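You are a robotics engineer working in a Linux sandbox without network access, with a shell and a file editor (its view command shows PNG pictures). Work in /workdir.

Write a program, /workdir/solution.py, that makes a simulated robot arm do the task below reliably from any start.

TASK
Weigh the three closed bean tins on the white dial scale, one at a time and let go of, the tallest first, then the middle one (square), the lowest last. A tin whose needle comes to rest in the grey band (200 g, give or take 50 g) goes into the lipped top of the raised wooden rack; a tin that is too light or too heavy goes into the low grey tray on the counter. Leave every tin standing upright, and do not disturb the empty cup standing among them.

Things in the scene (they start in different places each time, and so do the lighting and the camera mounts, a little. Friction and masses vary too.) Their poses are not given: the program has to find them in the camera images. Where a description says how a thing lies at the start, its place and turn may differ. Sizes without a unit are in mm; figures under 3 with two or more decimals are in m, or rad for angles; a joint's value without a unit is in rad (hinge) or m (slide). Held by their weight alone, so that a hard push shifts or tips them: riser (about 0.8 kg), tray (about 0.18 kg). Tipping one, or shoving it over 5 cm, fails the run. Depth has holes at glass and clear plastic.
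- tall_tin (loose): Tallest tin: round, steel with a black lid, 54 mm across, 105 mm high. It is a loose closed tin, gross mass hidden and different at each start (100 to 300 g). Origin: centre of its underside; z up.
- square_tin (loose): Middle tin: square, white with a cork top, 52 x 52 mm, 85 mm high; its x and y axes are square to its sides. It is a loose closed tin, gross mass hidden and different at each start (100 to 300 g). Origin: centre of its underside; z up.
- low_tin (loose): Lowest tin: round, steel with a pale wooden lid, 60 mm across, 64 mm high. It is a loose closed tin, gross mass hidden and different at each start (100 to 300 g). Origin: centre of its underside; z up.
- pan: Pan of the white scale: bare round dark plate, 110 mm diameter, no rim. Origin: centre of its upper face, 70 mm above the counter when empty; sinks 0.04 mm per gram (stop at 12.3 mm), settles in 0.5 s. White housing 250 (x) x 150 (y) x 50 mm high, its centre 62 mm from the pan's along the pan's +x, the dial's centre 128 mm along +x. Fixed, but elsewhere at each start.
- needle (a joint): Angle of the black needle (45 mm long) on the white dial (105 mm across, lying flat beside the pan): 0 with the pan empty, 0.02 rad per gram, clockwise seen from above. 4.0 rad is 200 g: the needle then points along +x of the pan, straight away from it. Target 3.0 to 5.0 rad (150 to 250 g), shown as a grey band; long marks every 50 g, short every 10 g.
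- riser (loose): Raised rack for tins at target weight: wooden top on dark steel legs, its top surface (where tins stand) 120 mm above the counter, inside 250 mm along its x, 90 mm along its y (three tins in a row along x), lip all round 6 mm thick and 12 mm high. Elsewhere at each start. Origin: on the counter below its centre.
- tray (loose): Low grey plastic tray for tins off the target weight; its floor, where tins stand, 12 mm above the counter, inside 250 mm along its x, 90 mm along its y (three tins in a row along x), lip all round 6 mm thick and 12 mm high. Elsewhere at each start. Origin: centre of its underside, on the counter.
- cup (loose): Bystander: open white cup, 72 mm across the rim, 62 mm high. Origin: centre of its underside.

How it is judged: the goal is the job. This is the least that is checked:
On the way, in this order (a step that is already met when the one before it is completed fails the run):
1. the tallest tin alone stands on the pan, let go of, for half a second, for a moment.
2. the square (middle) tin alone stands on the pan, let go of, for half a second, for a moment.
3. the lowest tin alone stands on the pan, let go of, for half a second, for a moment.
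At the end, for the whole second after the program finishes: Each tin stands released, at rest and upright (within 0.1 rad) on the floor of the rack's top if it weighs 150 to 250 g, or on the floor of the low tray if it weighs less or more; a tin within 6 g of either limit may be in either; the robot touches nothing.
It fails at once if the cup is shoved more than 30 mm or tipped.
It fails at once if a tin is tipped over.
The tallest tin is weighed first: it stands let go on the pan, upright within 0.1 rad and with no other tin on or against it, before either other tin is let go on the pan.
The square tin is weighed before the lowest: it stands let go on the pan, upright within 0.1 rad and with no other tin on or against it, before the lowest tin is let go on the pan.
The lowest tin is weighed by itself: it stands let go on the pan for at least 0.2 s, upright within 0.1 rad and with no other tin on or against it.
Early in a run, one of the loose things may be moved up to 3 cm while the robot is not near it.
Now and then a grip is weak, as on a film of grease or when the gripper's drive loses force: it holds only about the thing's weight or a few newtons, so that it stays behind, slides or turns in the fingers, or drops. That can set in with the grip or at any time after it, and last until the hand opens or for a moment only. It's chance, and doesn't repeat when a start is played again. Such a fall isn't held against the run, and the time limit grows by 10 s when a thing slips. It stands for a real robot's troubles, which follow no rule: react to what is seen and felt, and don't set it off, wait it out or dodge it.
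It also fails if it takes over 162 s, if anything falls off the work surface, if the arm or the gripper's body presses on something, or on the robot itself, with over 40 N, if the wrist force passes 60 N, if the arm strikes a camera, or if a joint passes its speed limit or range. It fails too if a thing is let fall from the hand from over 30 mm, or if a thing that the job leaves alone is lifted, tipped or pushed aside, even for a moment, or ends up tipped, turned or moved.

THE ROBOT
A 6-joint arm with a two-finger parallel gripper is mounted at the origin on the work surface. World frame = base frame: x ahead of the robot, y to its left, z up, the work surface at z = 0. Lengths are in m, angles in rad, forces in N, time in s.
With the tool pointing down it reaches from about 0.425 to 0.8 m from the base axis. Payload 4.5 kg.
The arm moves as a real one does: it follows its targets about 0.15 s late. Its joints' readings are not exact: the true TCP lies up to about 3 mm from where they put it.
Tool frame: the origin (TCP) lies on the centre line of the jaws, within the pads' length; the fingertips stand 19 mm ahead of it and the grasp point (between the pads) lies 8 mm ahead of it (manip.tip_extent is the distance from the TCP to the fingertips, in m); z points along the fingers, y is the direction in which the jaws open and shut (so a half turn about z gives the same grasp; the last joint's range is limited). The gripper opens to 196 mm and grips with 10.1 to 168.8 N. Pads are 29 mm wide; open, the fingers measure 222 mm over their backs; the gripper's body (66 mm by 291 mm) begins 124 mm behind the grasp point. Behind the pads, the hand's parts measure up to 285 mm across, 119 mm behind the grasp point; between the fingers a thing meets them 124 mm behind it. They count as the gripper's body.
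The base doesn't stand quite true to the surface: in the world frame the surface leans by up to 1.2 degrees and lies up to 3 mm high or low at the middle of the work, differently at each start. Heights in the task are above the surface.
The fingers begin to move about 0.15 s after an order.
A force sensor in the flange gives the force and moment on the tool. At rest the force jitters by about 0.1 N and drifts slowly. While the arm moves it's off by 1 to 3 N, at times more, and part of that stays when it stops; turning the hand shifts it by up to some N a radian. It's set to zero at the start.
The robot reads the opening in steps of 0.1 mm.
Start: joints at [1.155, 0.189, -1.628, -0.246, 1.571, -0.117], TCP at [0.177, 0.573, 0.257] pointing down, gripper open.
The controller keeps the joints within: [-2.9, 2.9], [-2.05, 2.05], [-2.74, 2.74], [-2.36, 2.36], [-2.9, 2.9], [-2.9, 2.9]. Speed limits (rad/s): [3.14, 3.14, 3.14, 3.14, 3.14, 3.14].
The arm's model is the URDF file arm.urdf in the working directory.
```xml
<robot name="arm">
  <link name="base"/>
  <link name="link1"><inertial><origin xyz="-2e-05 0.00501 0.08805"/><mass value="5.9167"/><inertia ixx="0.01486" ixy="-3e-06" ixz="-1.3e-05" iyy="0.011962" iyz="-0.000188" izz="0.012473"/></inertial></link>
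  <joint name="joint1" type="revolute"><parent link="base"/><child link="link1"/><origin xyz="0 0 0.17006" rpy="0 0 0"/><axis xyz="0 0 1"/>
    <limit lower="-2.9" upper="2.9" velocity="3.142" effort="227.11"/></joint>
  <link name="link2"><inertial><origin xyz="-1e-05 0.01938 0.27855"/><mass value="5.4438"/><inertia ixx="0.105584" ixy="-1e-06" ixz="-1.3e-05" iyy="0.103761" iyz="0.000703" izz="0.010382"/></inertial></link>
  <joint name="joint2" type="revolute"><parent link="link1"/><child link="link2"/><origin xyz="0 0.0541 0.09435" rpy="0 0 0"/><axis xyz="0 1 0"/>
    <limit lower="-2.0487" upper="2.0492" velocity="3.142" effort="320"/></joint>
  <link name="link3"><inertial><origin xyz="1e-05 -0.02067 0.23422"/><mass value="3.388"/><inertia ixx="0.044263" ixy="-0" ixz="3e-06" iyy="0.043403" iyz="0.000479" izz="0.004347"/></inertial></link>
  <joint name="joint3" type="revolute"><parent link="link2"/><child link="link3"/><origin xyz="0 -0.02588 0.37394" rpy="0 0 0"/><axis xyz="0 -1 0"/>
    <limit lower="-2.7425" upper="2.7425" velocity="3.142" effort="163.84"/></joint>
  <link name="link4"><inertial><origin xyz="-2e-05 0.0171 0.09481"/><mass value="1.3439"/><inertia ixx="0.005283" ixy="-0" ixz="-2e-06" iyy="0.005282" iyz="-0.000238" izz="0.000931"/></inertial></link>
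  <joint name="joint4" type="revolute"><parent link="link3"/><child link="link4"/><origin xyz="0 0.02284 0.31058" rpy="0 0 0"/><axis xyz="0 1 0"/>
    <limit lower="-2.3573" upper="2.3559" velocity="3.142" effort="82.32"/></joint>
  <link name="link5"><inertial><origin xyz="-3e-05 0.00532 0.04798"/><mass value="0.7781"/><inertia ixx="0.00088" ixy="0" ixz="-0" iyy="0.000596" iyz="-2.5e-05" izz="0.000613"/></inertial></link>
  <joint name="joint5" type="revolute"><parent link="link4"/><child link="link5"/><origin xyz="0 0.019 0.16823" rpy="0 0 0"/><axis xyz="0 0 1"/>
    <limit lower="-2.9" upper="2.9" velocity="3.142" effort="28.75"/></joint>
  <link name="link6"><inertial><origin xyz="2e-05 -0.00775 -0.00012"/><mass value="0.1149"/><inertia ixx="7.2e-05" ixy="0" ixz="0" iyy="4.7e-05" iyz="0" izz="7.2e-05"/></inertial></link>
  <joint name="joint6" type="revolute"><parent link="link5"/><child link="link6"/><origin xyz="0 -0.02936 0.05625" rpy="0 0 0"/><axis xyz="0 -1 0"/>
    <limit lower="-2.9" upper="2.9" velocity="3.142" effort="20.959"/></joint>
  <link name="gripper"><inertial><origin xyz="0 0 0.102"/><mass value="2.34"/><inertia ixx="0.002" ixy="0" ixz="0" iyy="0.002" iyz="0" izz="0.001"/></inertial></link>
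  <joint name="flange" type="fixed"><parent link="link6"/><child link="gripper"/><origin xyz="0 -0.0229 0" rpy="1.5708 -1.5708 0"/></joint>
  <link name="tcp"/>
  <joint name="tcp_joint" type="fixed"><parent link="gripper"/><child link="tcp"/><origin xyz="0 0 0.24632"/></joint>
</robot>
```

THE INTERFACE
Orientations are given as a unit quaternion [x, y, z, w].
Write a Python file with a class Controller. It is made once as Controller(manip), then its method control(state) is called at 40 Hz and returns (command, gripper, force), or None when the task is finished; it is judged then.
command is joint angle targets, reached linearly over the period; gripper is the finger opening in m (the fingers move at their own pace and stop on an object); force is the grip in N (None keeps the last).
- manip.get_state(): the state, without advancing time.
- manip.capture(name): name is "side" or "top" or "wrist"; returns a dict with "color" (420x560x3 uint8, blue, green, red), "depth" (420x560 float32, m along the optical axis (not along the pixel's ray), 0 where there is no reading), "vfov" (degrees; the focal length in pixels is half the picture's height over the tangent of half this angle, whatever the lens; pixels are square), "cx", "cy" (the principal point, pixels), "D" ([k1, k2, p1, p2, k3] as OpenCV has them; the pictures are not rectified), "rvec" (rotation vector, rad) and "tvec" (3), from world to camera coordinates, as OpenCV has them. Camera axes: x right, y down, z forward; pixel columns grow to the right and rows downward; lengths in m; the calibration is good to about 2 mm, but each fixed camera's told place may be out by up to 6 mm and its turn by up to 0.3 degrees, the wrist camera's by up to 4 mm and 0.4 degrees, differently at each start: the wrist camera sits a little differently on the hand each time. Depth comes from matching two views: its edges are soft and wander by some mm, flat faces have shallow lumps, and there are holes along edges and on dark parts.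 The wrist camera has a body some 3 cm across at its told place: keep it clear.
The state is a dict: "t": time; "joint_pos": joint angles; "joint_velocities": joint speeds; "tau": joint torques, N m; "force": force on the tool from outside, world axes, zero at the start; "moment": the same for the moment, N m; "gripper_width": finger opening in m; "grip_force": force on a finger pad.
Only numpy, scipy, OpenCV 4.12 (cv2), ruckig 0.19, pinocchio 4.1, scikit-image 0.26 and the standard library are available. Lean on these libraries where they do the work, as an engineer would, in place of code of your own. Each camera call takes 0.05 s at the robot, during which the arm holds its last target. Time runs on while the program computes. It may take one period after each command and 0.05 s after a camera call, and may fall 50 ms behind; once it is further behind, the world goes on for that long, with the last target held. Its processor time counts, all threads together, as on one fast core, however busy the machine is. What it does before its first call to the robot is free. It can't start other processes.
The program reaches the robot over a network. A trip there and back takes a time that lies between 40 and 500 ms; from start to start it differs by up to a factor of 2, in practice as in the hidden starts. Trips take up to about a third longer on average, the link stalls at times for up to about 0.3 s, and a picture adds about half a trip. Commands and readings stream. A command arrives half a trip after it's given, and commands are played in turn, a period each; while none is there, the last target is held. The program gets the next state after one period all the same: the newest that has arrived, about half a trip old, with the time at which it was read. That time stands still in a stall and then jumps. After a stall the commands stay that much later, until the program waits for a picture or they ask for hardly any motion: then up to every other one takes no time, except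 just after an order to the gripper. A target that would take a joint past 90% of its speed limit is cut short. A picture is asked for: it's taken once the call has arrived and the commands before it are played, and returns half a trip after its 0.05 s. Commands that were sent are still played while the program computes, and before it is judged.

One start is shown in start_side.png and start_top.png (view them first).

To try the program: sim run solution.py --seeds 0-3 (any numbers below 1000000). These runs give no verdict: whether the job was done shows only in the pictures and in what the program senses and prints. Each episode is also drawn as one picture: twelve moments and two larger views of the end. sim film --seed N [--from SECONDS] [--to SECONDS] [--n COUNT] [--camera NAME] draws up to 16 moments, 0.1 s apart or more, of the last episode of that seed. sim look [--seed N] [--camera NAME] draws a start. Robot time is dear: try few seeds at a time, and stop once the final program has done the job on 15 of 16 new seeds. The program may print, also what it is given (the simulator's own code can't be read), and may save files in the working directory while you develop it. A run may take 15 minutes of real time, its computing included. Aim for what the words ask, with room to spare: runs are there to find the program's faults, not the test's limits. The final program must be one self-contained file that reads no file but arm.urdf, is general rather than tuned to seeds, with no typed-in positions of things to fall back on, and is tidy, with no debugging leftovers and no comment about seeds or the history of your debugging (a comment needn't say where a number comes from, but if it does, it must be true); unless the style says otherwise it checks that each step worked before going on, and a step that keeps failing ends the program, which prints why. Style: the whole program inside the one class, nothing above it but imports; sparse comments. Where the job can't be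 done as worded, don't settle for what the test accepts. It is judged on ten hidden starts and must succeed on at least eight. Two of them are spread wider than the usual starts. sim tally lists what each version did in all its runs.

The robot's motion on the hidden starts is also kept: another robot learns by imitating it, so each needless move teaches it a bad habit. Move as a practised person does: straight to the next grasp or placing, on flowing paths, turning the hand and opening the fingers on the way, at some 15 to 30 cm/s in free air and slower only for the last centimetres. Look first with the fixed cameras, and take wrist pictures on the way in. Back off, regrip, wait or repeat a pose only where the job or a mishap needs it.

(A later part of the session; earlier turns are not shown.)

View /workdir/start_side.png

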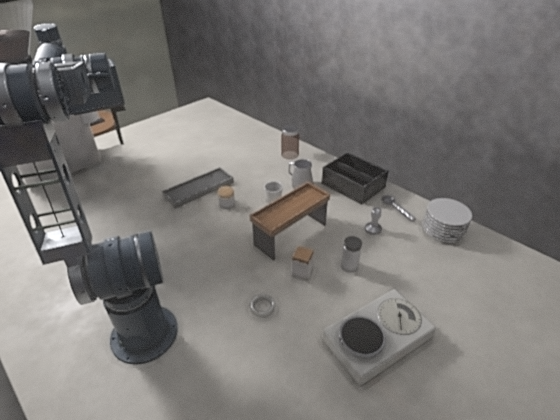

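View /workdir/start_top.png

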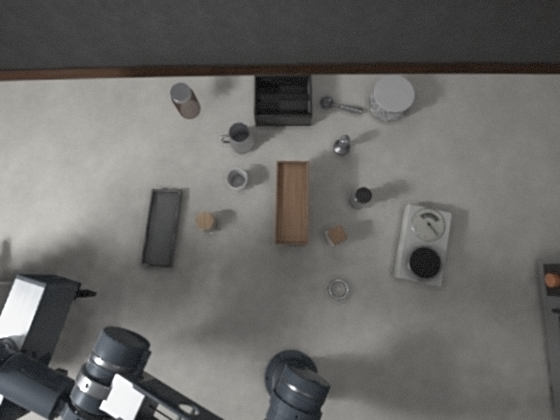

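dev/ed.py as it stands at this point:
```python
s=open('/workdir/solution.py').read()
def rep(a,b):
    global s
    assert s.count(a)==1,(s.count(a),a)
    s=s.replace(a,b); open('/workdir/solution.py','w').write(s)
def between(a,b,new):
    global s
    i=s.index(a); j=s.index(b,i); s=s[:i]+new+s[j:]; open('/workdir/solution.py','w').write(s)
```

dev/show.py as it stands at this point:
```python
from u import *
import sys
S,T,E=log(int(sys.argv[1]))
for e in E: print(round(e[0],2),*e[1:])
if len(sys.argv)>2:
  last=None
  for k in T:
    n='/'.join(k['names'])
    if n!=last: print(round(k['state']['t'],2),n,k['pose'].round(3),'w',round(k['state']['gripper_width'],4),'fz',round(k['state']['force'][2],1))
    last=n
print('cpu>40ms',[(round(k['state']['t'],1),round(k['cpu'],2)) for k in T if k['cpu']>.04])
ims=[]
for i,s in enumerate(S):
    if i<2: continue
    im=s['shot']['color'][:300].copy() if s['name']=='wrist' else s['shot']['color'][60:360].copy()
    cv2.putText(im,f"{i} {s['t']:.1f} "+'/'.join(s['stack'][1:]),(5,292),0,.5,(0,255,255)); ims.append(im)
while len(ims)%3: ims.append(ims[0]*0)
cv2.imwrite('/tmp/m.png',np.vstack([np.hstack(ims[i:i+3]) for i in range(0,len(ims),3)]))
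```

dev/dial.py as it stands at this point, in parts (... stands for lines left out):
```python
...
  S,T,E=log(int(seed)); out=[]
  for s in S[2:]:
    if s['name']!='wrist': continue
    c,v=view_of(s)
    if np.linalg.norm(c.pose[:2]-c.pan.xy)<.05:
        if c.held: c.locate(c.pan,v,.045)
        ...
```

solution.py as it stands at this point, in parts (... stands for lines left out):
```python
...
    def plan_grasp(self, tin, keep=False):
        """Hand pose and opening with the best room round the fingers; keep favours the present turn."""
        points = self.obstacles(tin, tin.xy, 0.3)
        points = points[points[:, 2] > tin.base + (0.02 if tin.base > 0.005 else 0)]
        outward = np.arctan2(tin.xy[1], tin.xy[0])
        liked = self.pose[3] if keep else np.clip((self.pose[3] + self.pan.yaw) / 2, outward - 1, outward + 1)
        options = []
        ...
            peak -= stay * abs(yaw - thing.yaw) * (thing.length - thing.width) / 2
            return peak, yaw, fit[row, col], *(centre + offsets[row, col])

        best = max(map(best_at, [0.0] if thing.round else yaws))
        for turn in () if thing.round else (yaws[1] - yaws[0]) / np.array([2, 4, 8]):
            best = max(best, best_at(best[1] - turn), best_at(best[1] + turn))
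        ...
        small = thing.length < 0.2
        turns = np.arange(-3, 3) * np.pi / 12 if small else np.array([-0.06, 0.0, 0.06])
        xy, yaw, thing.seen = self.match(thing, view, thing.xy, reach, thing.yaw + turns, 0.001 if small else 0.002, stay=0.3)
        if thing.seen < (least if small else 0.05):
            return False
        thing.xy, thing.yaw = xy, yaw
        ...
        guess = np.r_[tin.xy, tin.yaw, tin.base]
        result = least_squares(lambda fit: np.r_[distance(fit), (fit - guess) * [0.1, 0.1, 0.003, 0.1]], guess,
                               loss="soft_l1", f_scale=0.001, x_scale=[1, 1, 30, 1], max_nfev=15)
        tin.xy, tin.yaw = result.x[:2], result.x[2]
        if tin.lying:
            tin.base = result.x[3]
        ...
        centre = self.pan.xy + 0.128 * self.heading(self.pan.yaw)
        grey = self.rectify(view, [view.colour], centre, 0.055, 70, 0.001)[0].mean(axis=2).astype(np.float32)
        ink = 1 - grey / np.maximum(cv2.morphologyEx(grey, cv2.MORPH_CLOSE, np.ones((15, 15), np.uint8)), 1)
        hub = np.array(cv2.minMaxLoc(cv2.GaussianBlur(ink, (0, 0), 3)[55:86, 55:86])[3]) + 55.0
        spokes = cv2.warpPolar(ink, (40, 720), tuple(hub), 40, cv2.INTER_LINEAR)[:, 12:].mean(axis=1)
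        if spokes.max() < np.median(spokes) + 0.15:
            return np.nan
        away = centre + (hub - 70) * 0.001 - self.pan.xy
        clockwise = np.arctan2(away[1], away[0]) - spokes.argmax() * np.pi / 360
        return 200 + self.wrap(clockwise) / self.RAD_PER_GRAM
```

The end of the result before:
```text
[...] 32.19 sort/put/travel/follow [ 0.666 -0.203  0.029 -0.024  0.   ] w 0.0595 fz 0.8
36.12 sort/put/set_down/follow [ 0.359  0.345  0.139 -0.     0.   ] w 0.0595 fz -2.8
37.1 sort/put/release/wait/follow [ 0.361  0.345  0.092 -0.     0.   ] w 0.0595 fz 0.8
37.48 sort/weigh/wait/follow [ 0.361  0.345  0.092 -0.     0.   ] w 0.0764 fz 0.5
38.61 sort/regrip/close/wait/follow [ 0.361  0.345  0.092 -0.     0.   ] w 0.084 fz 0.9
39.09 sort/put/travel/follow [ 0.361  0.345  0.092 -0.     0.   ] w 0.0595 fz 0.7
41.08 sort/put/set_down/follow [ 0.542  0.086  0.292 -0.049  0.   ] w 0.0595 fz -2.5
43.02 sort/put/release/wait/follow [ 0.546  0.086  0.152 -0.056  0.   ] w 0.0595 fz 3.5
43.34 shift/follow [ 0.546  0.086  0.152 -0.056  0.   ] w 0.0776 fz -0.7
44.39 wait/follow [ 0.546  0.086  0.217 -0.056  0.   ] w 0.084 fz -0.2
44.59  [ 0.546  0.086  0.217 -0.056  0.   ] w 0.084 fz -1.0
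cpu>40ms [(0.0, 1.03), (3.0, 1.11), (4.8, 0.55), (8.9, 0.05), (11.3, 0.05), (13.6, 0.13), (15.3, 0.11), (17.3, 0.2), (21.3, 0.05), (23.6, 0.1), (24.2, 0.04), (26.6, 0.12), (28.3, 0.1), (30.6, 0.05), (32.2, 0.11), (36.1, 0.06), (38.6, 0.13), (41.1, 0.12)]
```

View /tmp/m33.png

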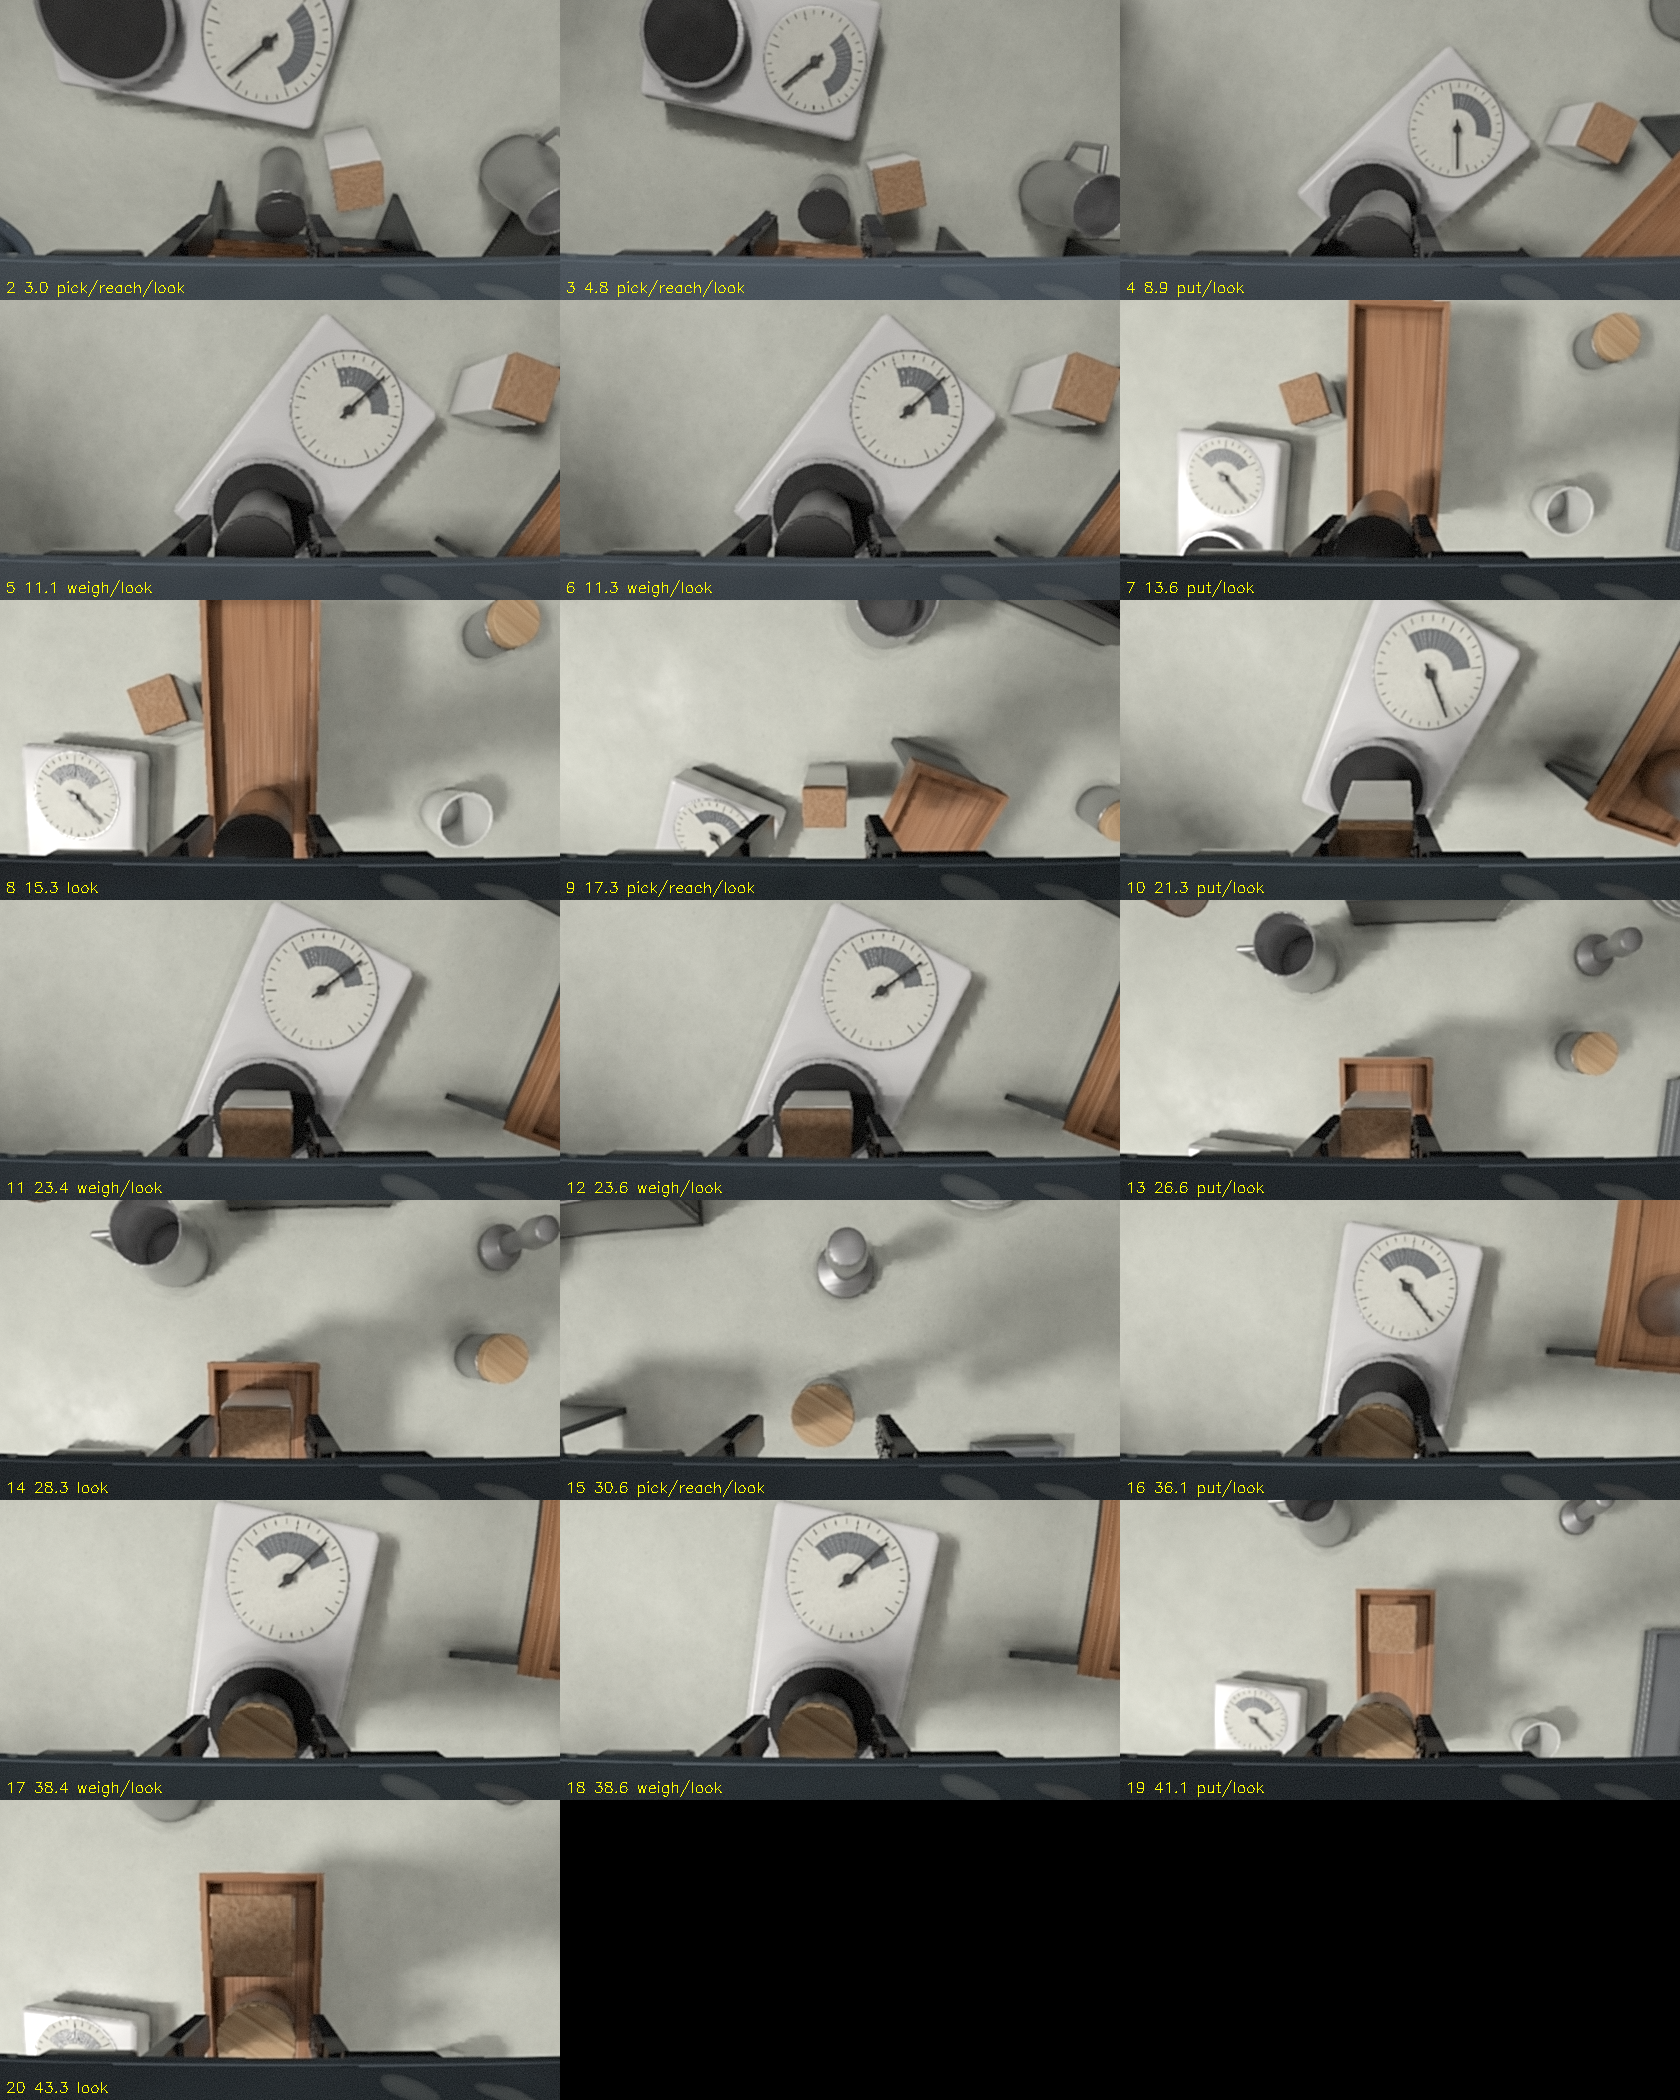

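```bash
cd /workdir/dev; python3 - <<'E'
from ed import *
rep("[0.0] if thing.round else yaws))","[thing.yaw] if thing.round else yaws))")
rep("        tin.xy, tin.yaw = result.x[:2], result.x[2]","        tin.xy, tin.yaw = result.x[:2], result.x[2]")
between("        hub = np.array(cv2.minMaxLoc","        away = centre",'''        hub = np.array(cv2.minMaxLoc(cv2.GaussianBlur(ink, (0, 0), 3)[52:89, 52:89])[3]) + 52.0
        polar = cv2.warpPolar(ink, (40, 720), tuple(hub), 40, cv2.INTER_LINEAR | cv2.WARP_FILL_OUTLIERS)
        spokes, inner = polar[:, 12:].mean(axis=1), polar[:, 12:24].mean(axis=1)
        # Seen from the true hub, the needle is the one dark spoke and the dial round the hub is blank.
        if spokes.max() < np.median(spokes) + 0.15 or np.percentile(inner, 80) > 0.3 * inner[spokes.argmax()]:
            return np.nan
''')
rep("(least if small else 0.05)","(least if small else 0.03)")
rep('''        points = points[points[:, 2] > tin.base + (0.02 if tin.base > 0.005 else 0)]
''','''        beside = self.beyond(tin, points) < 0.07
        points = points[points[:, 2] > tin.base + np.where(beside, 0.02 * (tin.base > 0.005), 0.06)]
''')
E
cd ..; export OMP_NUM_THREADS=1 OPENBLAS_NUM_THREADS=1; python3 dev/dial.py 0 1 2 3 5 25 33 35
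sed -i 's/    c,v=view_of(s)/    c,v=view_of(s); c.pan.yaw=c.wrap(c.things["scale"].yaw,np.pi)/' dev/dial.py;  python3 dev/dial.py 0 25 33 35
for s in 0 35; do echo == $s; python3 dev/show.py $s v | grep -v -e dial -e ' top '; cp /tmp/m.png /tmp/m$s.png; done
```

View /tmp/m35.png

```text
0 E0.8 179.5 180.4 E1.1 276.0 276.9 E0.8 146.1 145.6
1 E-0.6 260.9 263.9 265.2 265.7 E-2.1 197.7 199.0 200.4 E-2.0 197.9 199.2 199.6
2 E0.4 234.7 236.5 236.9 E0.5 166.3 166.7 166.7 E-0.4 201.6 202.4
3 E0.3 176.7 180.6 183.6 184.9 E-0.5 232.6 240.5 246.1 247.4
5 E-0.2 254.3 256.5 E-1.0 200.6 198.5 E-1.2 201.3 201.3
25 E-1.1 174.3 174.7 E-1.2 263.8 265.9 266.8 267.3 E-3.0 158.4 158.8
33 E0.3 216.6 217.0 E-1.8 232.7 233.1 E-0.9 237.9 237.9
35 E0.6 208.7 209.6 E-3.3 124.9 124.5 E97.8 130.6 E-1.1 221.5 222.8 222.8
0 E0.8 178.0 178.4 E1.3 277.1 277.9 E0.9 145.8 145.3
25 E-1.1 176.5 176.9 E-0.7 263.0 265.2 266.5 267.0 E-2.5 158.1 158.6
33 E0.3 207.2 207.7 E1.8 223.5 226.0 E0.0 231.8 232.7
35 E0.6 209.2 210.1 E-1.9 124.6 124.2 E97.6 129.9 E-0.6 222.0 223.3 223.3
== 0
0.0 grasp tall [0.512 0.112 0.053 1.38  0.85 ] 0.076
3.04 locate tall wrist True 0.8 [0.5117 0.1313 0.    ] moved [-3.3  6.3  0. ]
3.04 locate square wrist True 0.8 [ 0.422   0.1669 -0.2521] moved [ -4.    5.9 -52.2]
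3.04 locate rack wrist True 0.14 [ 0.464   0.08   -0.1008] moved [-4.  4.  0.]
3.04 grasp tall [0.509 0.118 0.053 1.38  0.85 ] 0.076
7.42 locate tall wrist True 0.47 [0.5165 0.171  0.    ] moved [ 0.6 -2.1 -0. ]
8.34 hold [-1.9  0.  45.7  0. ] [-2.4  0.  49.7  0. ]
10.68 locate tall wrist True 0.43 [0.5163 0.1718 0.    ] moved [-0.2  0.8  0. ]
13.15 hold [-1.7 -0.  40.   0. ] [-2.  -0.  39.9  0. ]
13.15 locate pan wrist True 0.3 [0.435 0.416 0.   ] moved [-11.    0.   83.3]
15.54 locate tall wrist True 0.43 [0.435  0.4167 0.    ] moved [   0.     0.7 -750. ]
18.09 hold [-1.5 -0.  40.3  0. ] [-1.9 -0.  40.3  0. ]
18.09 locate rack wrist True 0.72 [ 0.464   0.078  -0.1083] moved [ 0.  -2.  -7.5]
20.03 locate tall wrist True 0.44 [ 0.3887  0.0881 -0.    ] moved [  2.2   1.6 108.3]
20.03 grasp square [0.421 0.163 0.039 1.319 0.25 ] 0.084
22.43 locate square wrist True 0.81 [ 0.4345  0.1779 -0.2531] moved [12.5 11.  -1. ]
22.43 locate tall wrist False 0.0 [ 0.3887  0.0881 -0.    ] moved [0. 0. 0.]
22.43 locate rack wrist True 0.11 [ 0.462   0.078  -0.1083] moved [-2.  0.  0.]
22.43 grasp square [0.433 0.174 0.039 1.318 0.25 ] 0.084
26.45 hold [ 13.9  -0.   36.5 250. ] [ 13.5  -0.   37.1 250. ]
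26.45 locate pan wrist True 0.48 [0.436 0.417 0.   ] moved [1. 1. 0.]
29.36 locate square wrist True 0.68 [0.4364 0.4167 0.7495] moved [ 0.4 -0.3 -0.5]
33.23 hold [ 0.1  0.  49.1  0. ] [-0.2  0.  49.2  0. ]
33.23 locate tray wrist True 0.68 [ 0.638  -0.23    0.0367] moved [ 0.  -2.   7.5]
35.07 locate square wrist True 0.66 [ 0.5613 -0.2299  0.0357] moved [ 1.3  2.9 -1. ]
35.07 grasp low [ 0.661 -0.056  0.029  0.018  0.   ] 0.092
36.81 locate low wrist True 0.83 [ 0.662 -0.056  0.   ] moved [1. 0. 0.]
36.81 locate rack wrist False 0.0 [ 0.462   0.078  -0.1083] moved [0. 0. 0.]
36.81 grasp low [ 0.662 -0.056  0.029  0.018  0.   ] 0.092
41.52 hold [ 0.   0.  28.8  0. ] [-1.2  0.  29.3  0. ]
41.52 locate pan wrist True 0.23 [0.435 0.418 0.   ] moved [-1.  1.  0.]
43.88 locate low wrist True 0.71 [0.436 0.418 0.   ] moved [1. 0. 0.]
48.06 hold [-0.2  0.  28.3  0. ] [-1.2  0.  28.6  0. ]
48.06 locate tray wrist True 0.13 [ 0.638  -0.23    0.0517] moved [ 0.  0. 15.]
49.87 locate low wrist True 0.71 [ 0.7179 -0.226   0.    ] moved [  2.    0.  -51.7]
0.0 sort/pick/reach/travel/follow [0.176 0.576 0.224 1.272 0.013] w 0.1965 fz 0.0
3.04 sort/pick/reach/follow [0.526 0.182 0.118 1.38  0.849] w 0.076 fz -5.7
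4.42 sort/pick/close/wait/follow [0.509 0.118 0.053 1.38  0.85 ] w 0.076 fz -6.4
4.79 sort/pick/slide_out/shift/follow [0.509 0.118 0.053 1.38  0.85 ] w 0.0536 fz -5.6
5.57 sort/pick/slide_out/release/wait/follow [0.513 0.16  0.054 1.38  0.85 ] w 0.0536 fz -7.1
5.89 sort/pick/slide_out/straighten/shift/follow [0.513 0.16  0.054 1.38  0.85 ] w 0.0705 fz -5.6
7.42 sort/pick/slide_out/regrip/close/wait/follow [0.516 0.173 0.046 1.38  0.   ] w 0.078 fz -0.3
7.94 sort/put/travel/follow [0.516 0.173 0.046 1.38  0.   ] w 0.0536 fz -0.4
8.14 sort/put/steady/wait/follow [0.516 0.173 0.05  1.38  0.   ] w 0.0538 fz -1.5
8.34 sort/put/steady/set_down/follow [0.516 0.173 0.05  1.38  0.   ] w 0.0538 fz -0.1
9.8 sort/put/steady/release/wait/follow [0.517 0.173 0.04  1.38  0.   ] w 0.0538 fz 1.5
10.18 sort/recover/wait/follow [0.517 0.173 0.04  1.38  0.   ] w 0.0718 fz 0.4
10.68 sort/pick/regrip/close/wait/follow [0.517 0.173 0.04  1.38  0.   ] w 0.078 fz 0.5
11.2 sort/put/travel/follow [0.517 0.173 0.04  1.38  0.   ] w 0.0536 fz 0.1
13.15 sort/put/set_down/follow [0.447 0.417 0.15  0.669 0.   ] w 0.0536 fz -2.0
14.08 sort/put/release/wait/follow [0.436 0.417 0.103 0.75  0.   ] w 0.0536 fz 1.9
14.41 sort/weigh/wait/follow [0.436 0.417 0.103 0.75  0.   ] w 0.0703 fz 0.3
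15.54 sort/regrip/close/wait/follow [0.436 0.417 0.103 0.75  0.   ] w 0.078 fz 0.2
16.06 sort/put/travel/follow [0.436 0.417 0.103 0.75  0.   ] w 0.0536 fz -0.1
18.09 sort/put/set_down/follow [ 0.388  0.088  0.205 -0.101  0.   ] w 0.0536 fz -0.8
19.61 sort/put/release/wait/follow [ 0.388  0.086  0.16  -0.108  0.   ] w 0.0536 fz 6.5
20.03 sort/pick/reach/travel/follow [ 0.388  0.086  0.16  -0.108  0.   ] w 0.0716 fz -0.3
22.43 sort/pick/reach/follow [0.428 0.191 0.156 1.319 0.25 ] w 0.084 fz -1.2
24.06 sort/pick/close/wait/follow [0.433 0.174 0.039 1.318 0.25 ] w 0.084 fz -3.0
24.77 sort/put/travel/follow [0.433 0.174 0.039 1.318 0.25 ] w 0.0519 fz -1.7
26.45 sort/put/set_down/follow [0.432 0.413 0.149 0.751 0.25 ] w 0.0519 fz -4.4
27.51 sort/put/release/wait/follow [0.433 0.414 0.102 0.75  0.25 ] w 0.0519 fz -3.9
28.01 sort/weigh/straighten/shift/follow [0.433 0.414 0.102 0.75  0.25 ] w 0.0698 fz -1.5
28.81 sort/weigh/wait/follow [0.436 0.417 0.108 0.75  0.   ] w 0.076 fz -1.6
29.36 sort/regrip/close/wait/follow [0.436 0.417 0.108 0.75  0.   ] w 0.076 fz -0.3
29.95 sort/put/travel/follow [0.436 0.417 0.108 0.75  0.   ] w 0.0519 fz -0.7
33.23 sort/put/set_down/follow [ 0.56  -0.23   0.105  0.03   0.   ] w 0.0519 fz -3.7
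34.74 sort/put/release/wait/follow [ 0.56  -0.233  0.061  0.037  0.   ] w 0.0519 fz 6.8
35.07 sort/pick/reach/travel/follow [ 0.56  -0.233  0.061  0.037  0.   ] w 0.0687 fz -0.4
36.81 sort/pick/reach/follow [ 0.661 -0.056  0.084  0.018  0.   ] w 0.092 fz -0.5
37.8 sort/pick/close/wait/follow [ 0.662 -0.056  0.029  0.018  0.   ] w 0.092 fz -0.9
38.23 sort/put/travel/follow [ 0.662 -0.056  0.029  0.018  0.   ] w 0.0595 fz 0.7
41.52 sort/put/set_down/follow [0.436 0.417 0.14  0.    0.   ] w 0.0595 fz -2.3
42.43 sort/put/release/wait/follow [ 0.436  0.418  0.092 -0.     0.   ] w 0.0595 fz 2.0
42.76 sort/weigh/wait/follow [ 0.436  0.418  0.092 -0.     0.   ] w 0.0763 fz 0.0
43.88 sort/regrip/close/wait/follow [ 0.436  0.418  0.093 -0.     0.   ] w 0.084 fz 0.2
44.53 sort/put/travel/follow [ 0.436  0.418  0.093 -0.     0.   ] w 0.0595 fz 0.2
48.06 sort/put/set_down/follow [ 0.716 -0.227  0.084  0.038  0.   ] w 0.0595 fz -2.8
49.54 sort/put/release/wait/follow [ 0.717 -0.226  0.04   0.052  0.   ] w 0.0595 fz 3.6
49.87 shift/follow [ 0.717 -0.226  0.04   0.052  0.   ] w 0.0763 fz 0.1
50.95 wait/follow [ 0.717 -0.226  0.11   0.052  0.   ] w 0.084 fz 0.6
51.15  [ 0.717 -0.226  0.11   0.052  0.   ] w 0.084 fz -0.3
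cpu>40ms [(0.0, 0.85), (3.0, 0.29), (4.8, 0.05), (7.4, 0.05), (8.3, 0.06), (13.2, 0.07), (15.3, 0.07), (15.5, 0.08), (18.1, 0.12), (20.0, 0.07), (22.4, 0.14), (26.4, 0.05), (29.4, 0.15), (29.9, 0.05), (33.2, 0.11), (35.1, 0.11), (36.8, 0.12), (38.2, 0.05), (41.5, 0.05), (44.5, 0.05), (48.1, 0.15), (49.9, 0.05)]
== 35
0.0 grasp tall [ 0.503 -0.176  0.047  0.586  0.   ] 0.086
4.32 locate tall wrist True 0.89 [ 0.506 -0.18   0.   ] moved [ 3. -4.  0.]
4.32 locate square wrist True 0.73 [ 0.565  -0.054   0.2542] moved [  4.   -4.  -32.7]
4.32 grasp tall [ 0.506 -0.18   0.047  0.586  0.   ] 0.086
7.7 hold [ 0.   0.  47.2  0. ] [-0.7  0.  47.3  0. ]
7.7 locate pan wrist True 0.2 [ 0.38  -0.362  0.   ] moved [ -2.   -2.  100.8]
10.09 locate tall wrist True 0.49 [ 0.3806 -0.3619 -0.    ] moved [   0.6    0.1 -500. ]
12.8 hold [-0.1  0.  48.7  0. ] [-0.6  0.  48.4  0. ]
12.8 locate rack wrist True 0.74 [0.54   0.008  0.0942] moved [2. 0. 0.]
14.44 locate tall wrist True 0.52 [0.4642 0.0017 0.    ] moved [  1.9   1.1 -94.2]
14.44 grasp square [ 0.563 -0.046  0.04  -1.317  0.5  ] 0.084
16.64 locate square wrist True 0.7 [ 0.5667 -0.0551  0.2822] moved [ 1.7 -1.1 28.1]
16.64 locate rack wrist True 0.07 [0.54   0.008  0.0867] moved [ 0.   0.  -7.5]
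16.64 grasp square [ 0.564 -0.047  0.04  -1.289  0.5  ] 0.084
20.76 locate square wrist True 0.54 [ 0.5723 -0.0885  0.3003] moved [ 2.7  0.4 18.1]
23.36 hold [ 0.3 -0.  38.6  0. ] [ 0.  -0.  38.6  0. ]
23.36 locate pan wrist True 0.29 [ 0.384 -0.358  0.   ] moved [4. 4. 0.]
25.7 locate square wrist True 0.54 [ 0.3868 -0.3563 -0.7351] moved [ 2.8  1.7 14.9]
26.67 hold [ 0.9 -0.  36.7  0. ] [-0.2 -0.  38.7  0. ]
28.96 locate square wrist True 0.48 [ 0.3898 -0.3548 -0.7312] moved [3.  1.5 3.9]
33.35 hold [ 1. -0. 29.  0.] [ 0.1 -0.  28.9  0. ]
33.35 locate tray wrist True 0.68 [0.536  0.446  0.0792] moved [ 4.   2.  -7.5]
35.04 locate square wrist True 0.48 [0.4595 0.4436 0.0914] moved [ 1.3  3.7 12.2]
35.04 grasp low [0.566 0.254 0.029 0.04  0.   ] 0.092
36.93 locate low wrist True 0.78 [0.554 0.276 0.   ] moved [-12.  22.   0.]
36.93 grasp low [0.554 0.276 0.029 0.04  0.   ] 0.092
42.48 hold [ 0.   0.  28.8  0. ] [-1.2  0.  28.9  0. ]
42.48 locate pan wrist True 0.25 [ 0.381 -0.36   0.   ] moved [-3. -2.  0.]
45.15 locate low wrist True 0.67 [ 0.382 -0.36   0.   ] moved [ 1.  0. -0.]
48.13 hold [-0.2 -0.  31.1  0. ] [-1.  -0.  36.2  0. ]
48.13 locate rack wrist True 0.16 [0.54   0.008  0.1017] moved [ 0.  0. 15.]
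49.88 locate low wrist True 0.85 [0.6266 0.0169 0.    ] moved [   9.     1.  -101.7]
0.0 sort/pick/reach/travel/follow [0.176 0.576 0.221 1.272 0.011] w 0.1965 fz 0.0
4.32 sort/pick/reach/follow [ 0.503 -0.176  0.132  0.586  0.   ] w 0.086 fz -0.9
5.67 sort/pick/close/wait/follow [ 0.506 -0.18   0.047  0.586  0.   ] w 0.086 fz -0.5
6.1 sort/put/travel/follow [ 0.506 -0.18   0.047  0.586  0.   ] w 0.0536 fz 1.1
7.7 sort/put/set_down/follow [ 0.382 -0.36   0.157  0.401  0.   ] w 0.0536 fz -1.8
8.63 sort/put/release/wait/follow [ 0.381 -0.362  0.11   0.5    0.   ] w 0.0536 fz 0.9
8.96 sort/weigh/wait/follow [ 0.381 -0.362  0.11   0.5    0.   ] w 0.0703 fz 0.5
10.09 sort/regrip/close/wait/follow [ 0.381 -0.362  0.11   0.5    0.   ] w 0.078 fz 0.7
10.62 sort/put/travel/follow [ 0.381 -0.362  0.11   0.5    0.   ] w 0.0536 fz 0.3
12.8 sort/put/set_down/follow [0.461 0.    0.214 0.095 0.   ] w 0.0536 fz -1.3
14.12 sort/put/release/wait/follow [0.463 0.001 0.169 0.094 0.   ] w 0.0536 fz 5.4
14.44 sort/pick/reach/travel/follow [0.463 0.001 0.169 0.094 0.   ] w 0.0703 fz -0.0
16.64 sort/pick/reach/follow [ 0.577 -0.099  0.141 -1.315  0.5  ] w 0.084 fz -1.0
18.11 sort/pick/close/wait/follow [ 0.564 -0.047  0.04  -1.289  0.5  ] w 0.084 fz -0.7
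18.58 sort/pick/slide_out/shift/follow [ 0.564 -0.047  0.04  -1.289  0.5  ] w 0.052 fz 1.3
19.31 sort/pick/slide_out/release/wait/follow [ 0.567 -0.081  0.041 -1.289  0.5  ] w 0.0519 fz -0.7
19.66 sort/pick/slide_out/straighten/shift/follow [ 0.567 -0.081  0.041 -1.289  0.5  ] w 0.0699 fz -0.2
20.76 sort/pick/slide_out/regrip/close/wait/follow [ 0.57  -0.089  0.039 -1.289  0.   ] w 0.076 fz -0.1
21.33 sort/put/travel/follow [ 0.57  -0.089  0.039 -1.289  0.   ] w 0.0519 fz -0.7
23.36 sort/put/set_down/follow [ 0.38  -0.361  0.148 -0.751  0.   ] w 0.0519 fz -1.6
24.24 sort/put/release/wait/follow [ 0.384 -0.358  0.102 -0.75   0.   ] w 0.0519 fz 1.9
24.57 sort/weigh/wait/follow [ 0.384 -0.358  0.102 -0.75   0.   ] w 0.0687 fz 0.7
25.7 sort/regrip/close/wait/follow [ 0.384 -0.358  0.102 -0.75   0.   ] w 0.076 fz 0.9
26.27 sort/put/travel/follow [ 0.384 -0.358  0.102 -0.75   0.   ] w 0.0519 fz 0.8
26.48 sort/put/steady/wait/follow [ 0.384 -0.358  0.106 -0.75   0.   ] w 0.0519 fz 0.7
26.67 sort/put/steady/set_down/follow [ 0.384 -0.358  0.106 -0.75   0.   ] w 0.052 fz -0.2
28.13 sort/put/steady/release/wait/follow [ 0.387 -0.356  0.094 -0.75   0.   ] w 0.052 fz 1.4
28.46 sort/recover/wait/follow [ 0.387 -0.356  0.094 -0.75   0.   ] w 0.0687 fz -0.3
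28.96 sort/pick/regrip/close/wait/follow [ 0.387 -0.356  0.094 -0.75   0.   ] w 0.076 fz 0.2
29.55 sort/put/travel/follow [ 0.387 -0.356  0.094 -0.75   0.   ] w 0.0519 fz 0.1
33.35 sort/put/set_down/follow [0.453 0.437 0.088 0.086 0.   ] w 0.0519 fz -1.4
34.72 sort/put/release/wait/follow [0.458 0.44  0.041 0.079 0.   ] w 0.0519 fz 6.3
35.04 sort/pick/reach/travel/follow [0.458 0.44  0.041 0.079 0.   ] w 0.0687 fz 0.2
36.93 sort/pick/reach/follow [0.566 0.254 0.084 0.04  0.   ] w 0.092 fz -0.7
38.12 sort/pick/close/wait/follow [0.554 0.276 0.029 0.04  0.   ] w 0.092 fz -1.2
38.55 sort/put/travel/follow [0.554 0.276 0.029 0.04  0.   ] w 0.0595 fz 0.3
42.48 sort/put/set_down/follow [ 0.384 -0.358  0.137  0.     0.   ] w 0.0595 fz -3.9
43.41 sort/put/release/wait/follow [ 0.382 -0.36   0.092  0.     0.   ] w 0.0595 fz 0.8
43.73 sort/weigh/wait/follow [ 0.382 -0.36   0.092  0.     0.   ] w 0.0764 fz 0.2
45.15 sort/regrip/close/wait/follow [ 0.382 -0.36   0.092  0.     0.   ] w 0.084 fz 0.5
45.68 sort/put/travel/follow [ 0.382 -0.36   0.092  0.     0.   ] w 0.0595 fz 0.5
48.13 sort/put/set_down/follow [0.618 0.015 0.197 0.088 0.   ] w 0.0594 fz -1.4
49.55 sort/put/release/wait/follow [0.619 0.016 0.156 0.102 0.   ] w 0.0594 fz 2.3
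49.88 shift/follow [0.619 0.016 0.156 0.102 0.   ] w 0.0763 fz 0.4
50.88 wait/follow [0.619 0.016 0.216 0.102 0.   ] w 0.084 fz 0.9
51.08  [0.619 0.016 0.216 0.102 0.   ] w 0.084 fz -0.1
cpu>40ms [(0.0, 0.73), (4.3, 0.22), (7.7, 0.1), (10.1, 0.12), (12.8, 0.12), (14.4, 0.08), (16.6, 0.23), (20.8, 0.1), (21.3, 0.05), (23.4, 0.06), (25.7, 0.15), (26.3, 0.07), (29.0, 0.2), (29.6, 0.15), (33.4, 0.17), (35.0, 0.14), (36.9, 0.1), (38.5, 0.13), (42.5, 0.1), (44.6, 0.09), (48.1, 0.12)]
```

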